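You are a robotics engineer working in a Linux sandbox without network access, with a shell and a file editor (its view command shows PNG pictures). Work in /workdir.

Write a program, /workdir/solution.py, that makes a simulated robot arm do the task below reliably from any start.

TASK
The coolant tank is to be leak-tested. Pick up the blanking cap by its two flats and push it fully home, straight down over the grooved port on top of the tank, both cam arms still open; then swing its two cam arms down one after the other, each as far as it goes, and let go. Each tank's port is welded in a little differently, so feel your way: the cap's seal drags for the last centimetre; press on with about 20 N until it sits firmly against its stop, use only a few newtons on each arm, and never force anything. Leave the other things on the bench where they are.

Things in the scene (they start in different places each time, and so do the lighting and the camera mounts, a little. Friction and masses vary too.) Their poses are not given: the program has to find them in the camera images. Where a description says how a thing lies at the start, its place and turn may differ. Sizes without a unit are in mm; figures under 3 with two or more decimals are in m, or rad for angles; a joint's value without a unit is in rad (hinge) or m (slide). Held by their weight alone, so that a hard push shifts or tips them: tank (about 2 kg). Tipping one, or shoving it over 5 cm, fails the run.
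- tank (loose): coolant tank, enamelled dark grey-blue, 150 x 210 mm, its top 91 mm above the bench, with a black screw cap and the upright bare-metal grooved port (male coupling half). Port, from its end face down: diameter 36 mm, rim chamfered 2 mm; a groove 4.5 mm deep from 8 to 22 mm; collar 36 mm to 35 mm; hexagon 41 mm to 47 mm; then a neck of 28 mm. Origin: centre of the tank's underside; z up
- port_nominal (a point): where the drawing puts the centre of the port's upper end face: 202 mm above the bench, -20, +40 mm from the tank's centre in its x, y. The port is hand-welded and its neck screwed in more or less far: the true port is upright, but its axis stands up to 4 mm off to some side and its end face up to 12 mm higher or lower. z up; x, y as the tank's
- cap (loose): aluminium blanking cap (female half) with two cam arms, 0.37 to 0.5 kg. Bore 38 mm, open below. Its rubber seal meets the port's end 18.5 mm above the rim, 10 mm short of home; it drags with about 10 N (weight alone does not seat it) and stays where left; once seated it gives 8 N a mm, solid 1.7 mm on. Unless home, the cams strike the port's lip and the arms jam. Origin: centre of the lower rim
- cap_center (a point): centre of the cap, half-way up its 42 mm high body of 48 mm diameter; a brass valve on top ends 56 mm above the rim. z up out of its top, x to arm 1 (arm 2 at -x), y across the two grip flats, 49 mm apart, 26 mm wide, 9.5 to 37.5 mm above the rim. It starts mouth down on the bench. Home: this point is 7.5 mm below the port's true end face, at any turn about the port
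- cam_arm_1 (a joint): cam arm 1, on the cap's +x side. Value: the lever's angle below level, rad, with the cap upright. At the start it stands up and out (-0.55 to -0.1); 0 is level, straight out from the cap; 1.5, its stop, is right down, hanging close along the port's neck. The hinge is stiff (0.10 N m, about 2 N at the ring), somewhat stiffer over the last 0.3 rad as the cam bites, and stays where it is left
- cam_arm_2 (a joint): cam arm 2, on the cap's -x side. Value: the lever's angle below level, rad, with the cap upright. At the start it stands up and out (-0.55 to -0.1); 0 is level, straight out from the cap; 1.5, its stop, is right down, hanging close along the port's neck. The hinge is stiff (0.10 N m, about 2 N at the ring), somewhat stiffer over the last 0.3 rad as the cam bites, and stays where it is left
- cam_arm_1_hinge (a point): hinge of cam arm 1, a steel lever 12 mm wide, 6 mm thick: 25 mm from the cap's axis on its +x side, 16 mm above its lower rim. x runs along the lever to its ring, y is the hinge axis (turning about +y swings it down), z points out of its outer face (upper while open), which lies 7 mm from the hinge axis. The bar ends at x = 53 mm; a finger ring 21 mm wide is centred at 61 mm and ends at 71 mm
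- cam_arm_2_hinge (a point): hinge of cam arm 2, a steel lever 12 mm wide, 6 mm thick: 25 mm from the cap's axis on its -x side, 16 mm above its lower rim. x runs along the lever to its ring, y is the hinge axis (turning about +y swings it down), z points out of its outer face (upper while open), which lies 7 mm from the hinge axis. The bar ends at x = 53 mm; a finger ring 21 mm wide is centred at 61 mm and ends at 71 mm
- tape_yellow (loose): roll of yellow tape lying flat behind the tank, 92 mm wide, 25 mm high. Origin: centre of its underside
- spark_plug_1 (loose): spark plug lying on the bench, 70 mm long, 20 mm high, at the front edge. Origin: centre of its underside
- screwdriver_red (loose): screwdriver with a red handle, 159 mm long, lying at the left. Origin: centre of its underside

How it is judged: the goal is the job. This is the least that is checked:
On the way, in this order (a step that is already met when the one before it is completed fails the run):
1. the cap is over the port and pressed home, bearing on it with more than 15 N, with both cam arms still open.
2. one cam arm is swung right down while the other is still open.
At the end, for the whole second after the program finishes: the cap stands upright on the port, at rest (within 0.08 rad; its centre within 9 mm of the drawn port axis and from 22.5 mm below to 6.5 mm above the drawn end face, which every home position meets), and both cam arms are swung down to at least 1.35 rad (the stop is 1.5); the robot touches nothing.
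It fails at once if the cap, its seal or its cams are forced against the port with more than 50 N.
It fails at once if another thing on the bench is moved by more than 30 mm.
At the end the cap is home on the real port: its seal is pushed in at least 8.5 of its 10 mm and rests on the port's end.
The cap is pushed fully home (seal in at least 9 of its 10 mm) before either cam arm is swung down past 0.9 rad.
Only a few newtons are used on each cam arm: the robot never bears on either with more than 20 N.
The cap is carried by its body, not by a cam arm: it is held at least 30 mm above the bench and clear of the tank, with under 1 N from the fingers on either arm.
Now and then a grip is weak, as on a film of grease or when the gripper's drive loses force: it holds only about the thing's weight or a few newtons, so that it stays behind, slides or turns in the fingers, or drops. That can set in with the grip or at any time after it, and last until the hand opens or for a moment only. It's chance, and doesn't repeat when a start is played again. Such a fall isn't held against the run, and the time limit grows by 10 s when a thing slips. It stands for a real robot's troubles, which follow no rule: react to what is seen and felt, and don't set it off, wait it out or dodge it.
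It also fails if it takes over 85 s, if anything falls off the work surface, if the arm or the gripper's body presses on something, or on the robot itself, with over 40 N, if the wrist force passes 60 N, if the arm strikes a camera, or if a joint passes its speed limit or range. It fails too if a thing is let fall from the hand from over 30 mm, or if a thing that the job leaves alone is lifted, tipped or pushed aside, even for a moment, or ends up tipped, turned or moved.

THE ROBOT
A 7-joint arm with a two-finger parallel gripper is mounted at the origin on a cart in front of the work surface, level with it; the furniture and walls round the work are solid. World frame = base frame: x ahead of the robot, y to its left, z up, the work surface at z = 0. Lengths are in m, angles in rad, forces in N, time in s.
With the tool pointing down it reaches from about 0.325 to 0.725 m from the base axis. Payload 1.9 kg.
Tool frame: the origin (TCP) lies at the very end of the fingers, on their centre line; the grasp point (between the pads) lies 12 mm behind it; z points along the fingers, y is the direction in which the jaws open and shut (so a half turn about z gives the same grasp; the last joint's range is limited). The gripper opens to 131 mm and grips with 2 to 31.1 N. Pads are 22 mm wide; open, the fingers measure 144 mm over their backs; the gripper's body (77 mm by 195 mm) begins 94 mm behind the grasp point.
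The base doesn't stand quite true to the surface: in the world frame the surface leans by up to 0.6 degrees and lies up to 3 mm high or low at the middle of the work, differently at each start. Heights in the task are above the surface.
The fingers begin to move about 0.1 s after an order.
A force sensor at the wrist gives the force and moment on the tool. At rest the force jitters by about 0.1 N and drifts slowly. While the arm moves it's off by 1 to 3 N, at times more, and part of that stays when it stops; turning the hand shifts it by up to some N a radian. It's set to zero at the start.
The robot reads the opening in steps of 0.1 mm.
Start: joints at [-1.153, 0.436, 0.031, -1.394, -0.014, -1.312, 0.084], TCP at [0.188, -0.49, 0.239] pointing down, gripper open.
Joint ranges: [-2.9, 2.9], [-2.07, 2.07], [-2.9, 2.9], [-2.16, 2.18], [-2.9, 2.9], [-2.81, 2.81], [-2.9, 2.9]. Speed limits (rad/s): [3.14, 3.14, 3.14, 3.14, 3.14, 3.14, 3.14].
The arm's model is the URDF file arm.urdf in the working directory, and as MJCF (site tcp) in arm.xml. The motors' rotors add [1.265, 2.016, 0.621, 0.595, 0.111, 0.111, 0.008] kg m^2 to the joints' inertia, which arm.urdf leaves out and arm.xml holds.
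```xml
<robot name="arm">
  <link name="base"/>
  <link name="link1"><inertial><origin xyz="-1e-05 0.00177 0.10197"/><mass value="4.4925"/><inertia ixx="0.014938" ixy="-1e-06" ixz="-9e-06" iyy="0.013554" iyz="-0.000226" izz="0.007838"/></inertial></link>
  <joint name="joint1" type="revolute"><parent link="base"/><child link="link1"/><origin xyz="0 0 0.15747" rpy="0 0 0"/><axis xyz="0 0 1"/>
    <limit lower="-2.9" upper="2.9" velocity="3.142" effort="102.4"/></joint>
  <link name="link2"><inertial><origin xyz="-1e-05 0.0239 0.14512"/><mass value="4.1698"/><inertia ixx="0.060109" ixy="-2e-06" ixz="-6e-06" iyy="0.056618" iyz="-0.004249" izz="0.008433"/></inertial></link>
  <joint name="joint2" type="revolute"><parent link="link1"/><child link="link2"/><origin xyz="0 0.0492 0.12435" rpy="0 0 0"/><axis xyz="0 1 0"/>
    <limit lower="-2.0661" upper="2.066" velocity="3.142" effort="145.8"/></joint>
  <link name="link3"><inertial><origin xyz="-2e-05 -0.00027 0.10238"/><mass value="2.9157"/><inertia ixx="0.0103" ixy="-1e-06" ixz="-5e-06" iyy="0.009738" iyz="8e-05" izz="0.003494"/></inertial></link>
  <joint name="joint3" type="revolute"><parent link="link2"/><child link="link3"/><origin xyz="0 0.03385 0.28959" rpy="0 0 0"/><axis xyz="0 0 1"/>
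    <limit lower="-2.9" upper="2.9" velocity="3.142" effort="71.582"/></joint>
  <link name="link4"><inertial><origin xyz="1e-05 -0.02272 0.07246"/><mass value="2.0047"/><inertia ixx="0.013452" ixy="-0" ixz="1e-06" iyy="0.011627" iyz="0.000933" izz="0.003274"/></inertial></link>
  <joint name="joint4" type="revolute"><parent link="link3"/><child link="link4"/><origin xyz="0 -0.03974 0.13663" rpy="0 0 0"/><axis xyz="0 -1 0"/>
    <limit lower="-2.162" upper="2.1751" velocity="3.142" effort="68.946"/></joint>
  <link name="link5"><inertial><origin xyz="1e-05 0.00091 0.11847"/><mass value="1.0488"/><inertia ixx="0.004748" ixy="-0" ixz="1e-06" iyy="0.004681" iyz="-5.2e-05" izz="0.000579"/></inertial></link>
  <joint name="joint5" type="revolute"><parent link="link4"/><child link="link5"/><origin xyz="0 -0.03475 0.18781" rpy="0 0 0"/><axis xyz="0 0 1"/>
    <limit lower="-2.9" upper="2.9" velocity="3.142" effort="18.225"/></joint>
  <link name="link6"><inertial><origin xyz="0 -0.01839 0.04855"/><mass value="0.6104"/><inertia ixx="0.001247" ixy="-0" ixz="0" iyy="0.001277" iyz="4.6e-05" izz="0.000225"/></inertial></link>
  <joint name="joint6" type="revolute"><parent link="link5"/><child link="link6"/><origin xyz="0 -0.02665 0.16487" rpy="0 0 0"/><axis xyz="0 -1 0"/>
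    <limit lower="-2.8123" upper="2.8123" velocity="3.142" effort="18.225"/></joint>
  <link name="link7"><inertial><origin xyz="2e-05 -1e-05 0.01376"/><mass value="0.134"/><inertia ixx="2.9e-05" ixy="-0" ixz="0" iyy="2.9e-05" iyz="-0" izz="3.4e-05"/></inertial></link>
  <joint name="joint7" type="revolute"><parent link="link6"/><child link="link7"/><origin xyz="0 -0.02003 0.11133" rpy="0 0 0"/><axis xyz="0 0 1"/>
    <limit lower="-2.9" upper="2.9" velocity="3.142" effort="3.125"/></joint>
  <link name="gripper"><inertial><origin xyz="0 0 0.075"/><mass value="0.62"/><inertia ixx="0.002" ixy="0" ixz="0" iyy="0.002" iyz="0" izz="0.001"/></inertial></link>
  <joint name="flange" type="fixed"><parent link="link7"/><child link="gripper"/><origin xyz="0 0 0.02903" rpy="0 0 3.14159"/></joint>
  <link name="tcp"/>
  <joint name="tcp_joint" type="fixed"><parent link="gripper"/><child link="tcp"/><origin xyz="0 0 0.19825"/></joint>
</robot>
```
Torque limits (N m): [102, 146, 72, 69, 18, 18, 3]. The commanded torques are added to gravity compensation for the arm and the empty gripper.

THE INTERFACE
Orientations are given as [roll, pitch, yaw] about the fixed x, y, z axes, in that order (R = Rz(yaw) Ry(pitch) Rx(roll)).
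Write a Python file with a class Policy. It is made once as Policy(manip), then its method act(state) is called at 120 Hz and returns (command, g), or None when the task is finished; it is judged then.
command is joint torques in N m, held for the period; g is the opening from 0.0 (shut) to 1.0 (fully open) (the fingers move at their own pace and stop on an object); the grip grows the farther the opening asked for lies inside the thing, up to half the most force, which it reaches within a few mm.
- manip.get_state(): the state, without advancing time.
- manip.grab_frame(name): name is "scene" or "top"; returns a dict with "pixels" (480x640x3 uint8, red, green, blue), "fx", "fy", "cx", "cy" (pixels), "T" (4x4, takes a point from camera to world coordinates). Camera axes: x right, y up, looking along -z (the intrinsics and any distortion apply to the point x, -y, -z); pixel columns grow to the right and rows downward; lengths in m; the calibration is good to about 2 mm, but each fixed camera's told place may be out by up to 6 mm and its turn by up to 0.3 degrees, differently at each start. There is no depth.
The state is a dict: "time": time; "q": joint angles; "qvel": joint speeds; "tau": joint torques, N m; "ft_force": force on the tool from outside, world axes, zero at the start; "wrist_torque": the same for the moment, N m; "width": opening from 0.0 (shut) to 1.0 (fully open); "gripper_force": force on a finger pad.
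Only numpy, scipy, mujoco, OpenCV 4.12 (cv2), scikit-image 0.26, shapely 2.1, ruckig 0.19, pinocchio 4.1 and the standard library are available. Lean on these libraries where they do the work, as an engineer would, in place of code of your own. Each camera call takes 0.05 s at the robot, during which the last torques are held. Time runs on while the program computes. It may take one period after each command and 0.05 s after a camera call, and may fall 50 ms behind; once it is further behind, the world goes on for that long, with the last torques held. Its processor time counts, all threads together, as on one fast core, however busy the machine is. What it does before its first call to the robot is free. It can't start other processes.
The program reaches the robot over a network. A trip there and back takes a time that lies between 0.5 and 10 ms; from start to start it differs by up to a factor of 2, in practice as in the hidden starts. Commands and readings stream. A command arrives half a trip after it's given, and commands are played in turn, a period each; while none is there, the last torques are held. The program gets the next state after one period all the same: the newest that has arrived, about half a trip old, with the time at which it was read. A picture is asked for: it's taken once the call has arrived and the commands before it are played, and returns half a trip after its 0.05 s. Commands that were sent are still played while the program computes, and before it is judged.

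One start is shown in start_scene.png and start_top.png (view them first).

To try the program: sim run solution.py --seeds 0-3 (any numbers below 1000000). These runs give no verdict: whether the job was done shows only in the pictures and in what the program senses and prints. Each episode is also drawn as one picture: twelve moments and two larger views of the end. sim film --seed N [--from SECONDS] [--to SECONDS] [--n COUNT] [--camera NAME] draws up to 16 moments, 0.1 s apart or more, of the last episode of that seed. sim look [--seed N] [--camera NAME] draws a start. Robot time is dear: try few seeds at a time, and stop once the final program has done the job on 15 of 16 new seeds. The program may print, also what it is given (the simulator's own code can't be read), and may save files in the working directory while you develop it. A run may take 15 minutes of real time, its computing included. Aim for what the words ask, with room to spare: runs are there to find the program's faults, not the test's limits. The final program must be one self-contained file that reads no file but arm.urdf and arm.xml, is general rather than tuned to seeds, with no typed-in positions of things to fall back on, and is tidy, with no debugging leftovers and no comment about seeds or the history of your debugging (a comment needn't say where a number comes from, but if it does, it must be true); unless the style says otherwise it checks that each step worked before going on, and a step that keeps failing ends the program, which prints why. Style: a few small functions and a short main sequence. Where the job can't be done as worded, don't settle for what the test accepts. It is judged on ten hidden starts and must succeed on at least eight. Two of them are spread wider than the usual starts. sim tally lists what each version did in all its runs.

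View /workdir/start_scene.png

View /workdir/start_top.png

```bash
cd /workdir; ls -la; cat arm.xml; sim --help; nproc
```

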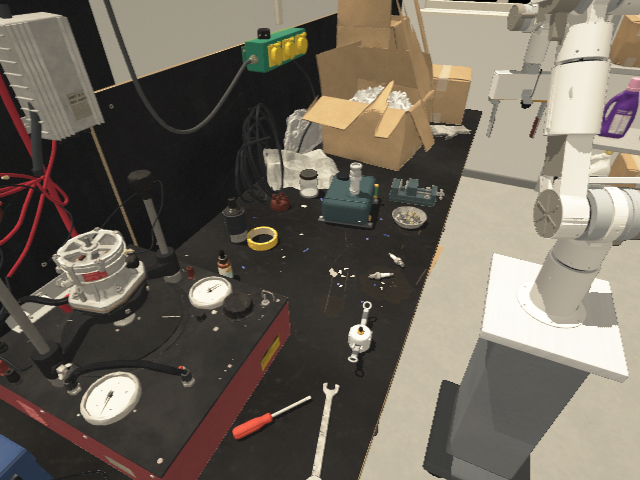

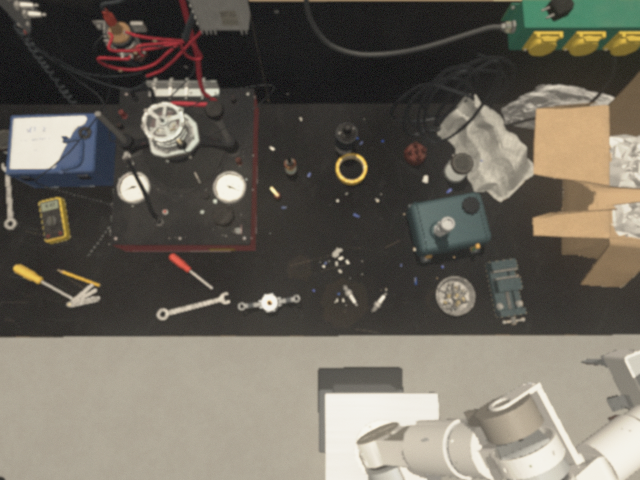

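```text
total 916
drwxr-xr-x  3 agent agent   4096 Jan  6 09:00 .
drwxr-xr-x 23 root  root    4096 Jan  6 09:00 ..
-rw-r--r--  1 agent agent   3476 Jan  1  1970 arm.urdf
-rw-r--r--  1 agent agent   2415 Jan  1  1970 arm.xml
drwxr-xr-x  2 agent agent   4096 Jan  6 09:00 pics
-rw-r--r--  1 agent agent 438685 Jan  1  1970 start_scene.png
-rw-r--r--  1 agent agent 473105 Jan  1  1970 start_top.png
<mujoco model="arm">
  <compiler angle="radian" eulerseq="XYZ"/>
  <worldbody>
    <body name="link1" pos="0 0 0.15747" euler="0 0 0">
      <joint name="joint1" axis="0 0 1" range="-2.9 2.9" armature="1.27"/>
      <inertial pos="-1e-05 0.00177 0.10197" mass="4.4925" fullinertia="0.014938 0.013554 0.007838 -1e-06 -9e-06 -0.000226"/>
      <body name="link2" pos="0 0.0492 0.12435" euler="0 0 0">
        <joint name="joint2" axis="0 1 0" range="-2.0661 2.066" armature="2.02"/>
        <inertial pos="-1e-05 0.0239 0.14512" mass="4.1698" fullinertia="0.060109 0.056618 0.008433 -2e-06 -6e-06 -0.004249"/>
        <body name="link3" pos="0 0.03385 0.28959" euler="0 0 0">
          <joint name="joint3" axis="0 0 1" range="-2.9 2.9" armature="0.621"/>
          <inertial pos="-2e-05 -0.00027 0.10238" mass="2.9157" fullinertia="0.0103 0.009738 0.003494 -1e-06 -5e-06 8e-05"/>
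          <body name="link4" pos="0 -0.03974 0.13663" euler="0 0 0">
            <joint name="joint4" axis="0 -1 0" range="-2.162 2.1751" armature="0.595"/>
            <inertial pos="1e-05 -0.02272 0.07246" mass="2.0047" fullinertia="0.013452 0.011627 0.003274 -0 1e-06 0.000933"/>
            <body name="link5" pos="0 -0.03475 0.18781" euler="0 0 0">
              <joint name="joint5" axis="0 0 1" range="-2.9 2.9" armature="0.111"/>
              <inertial pos="1e-05 0.00091 0.11847" mass="1.0488" fullinertia="0.004748 0.004681 0.000579 -0 1e-06 -5.2e-05"/>
              <body name="link6" pos="0 -0.02665 0.16487" euler="0 0 0">
                <joint name="joint6" axis="0 -1 0" range="-2.8123 2.8123" armature="0.111"/>
                <inertial pos="0 -0.01839 0.04855" mass="0.6104" fullinertia="0.001247 0.001277 0.000225 -0 0 4.6e-05"/>
                <body name="link7" pos="0 -0.02003 0.11133" euler="0 0 0">
                  <joint name="joint7" axis="0 0 1" range="-2.9 2.9" armature="0.00833"/>
                  <inertial pos="2e-05 -1e-05 0.01376" mass="0.134" fullinertia="2.9e-05 2.9e-05 3.4e-05 -0 0 -0"/>
                  <body name="gripper" pos="0 0 0.02903" euler="0 0 3.14159">
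                    <inertial pos="0 0 0.075" mass="0.62" diaginertia="0.002 0.002 0.001"/>
                    <site name="tcp" pos="0 0 0.19825"/>
                  </body>
                </body>
              </body>
            </body>
          </body>
        </body>
      </body>
    </body>
  </worldbody>
</mujoco>usage: sim [-h] {run,look,film,tally} ...

positional arguments:
  {run,look,film,tally}

options:
  -h, --help            show this help message and exit
4
```

```bash
cd /workdir; sim run --help; sim look --help; sim film --help; sim tally; for s in 1 2; do sim look --seed $s; done; ls pics; python -c "import mujoco;print(mujoco.__version__)"; python -c "import matplotlib"
```

```text
usage: sim run [-h] [--seeds SEEDS] [--film] program

positional arguments:
  program

options:
  -h, --help     show this help message and exit
  --seeds SEEDS
  --film
usage: sim look [-h] [--seed SEED] [--camera CAMERA]

options:
  -h, --help       show this help message and exit
  --seed SEED
  --camera CAMERA
usage: sim film [-h] [--seed SEED] [--from START] [--to STOP] [--n N]
                [--camera CAMERA]

options:
  -h, --help       show this help message and exit
  --seed SEED
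  --from START
  --to STOP
  --n N
  --camera CAMERA
no runs yet
picture: /workdir/pics/look_1.png
picture: /workdir/pics/look_2.png
look_1.png
look_2.png
3.10.0
Traceback (most recent call last):
  File "<string>", line 1, in <module>
    import matplotlib
ModuleNotFoundError: No module named 'matplotlib'
```

View /workdir/pics/look_1.png

View /workdir/pics/look_2.png

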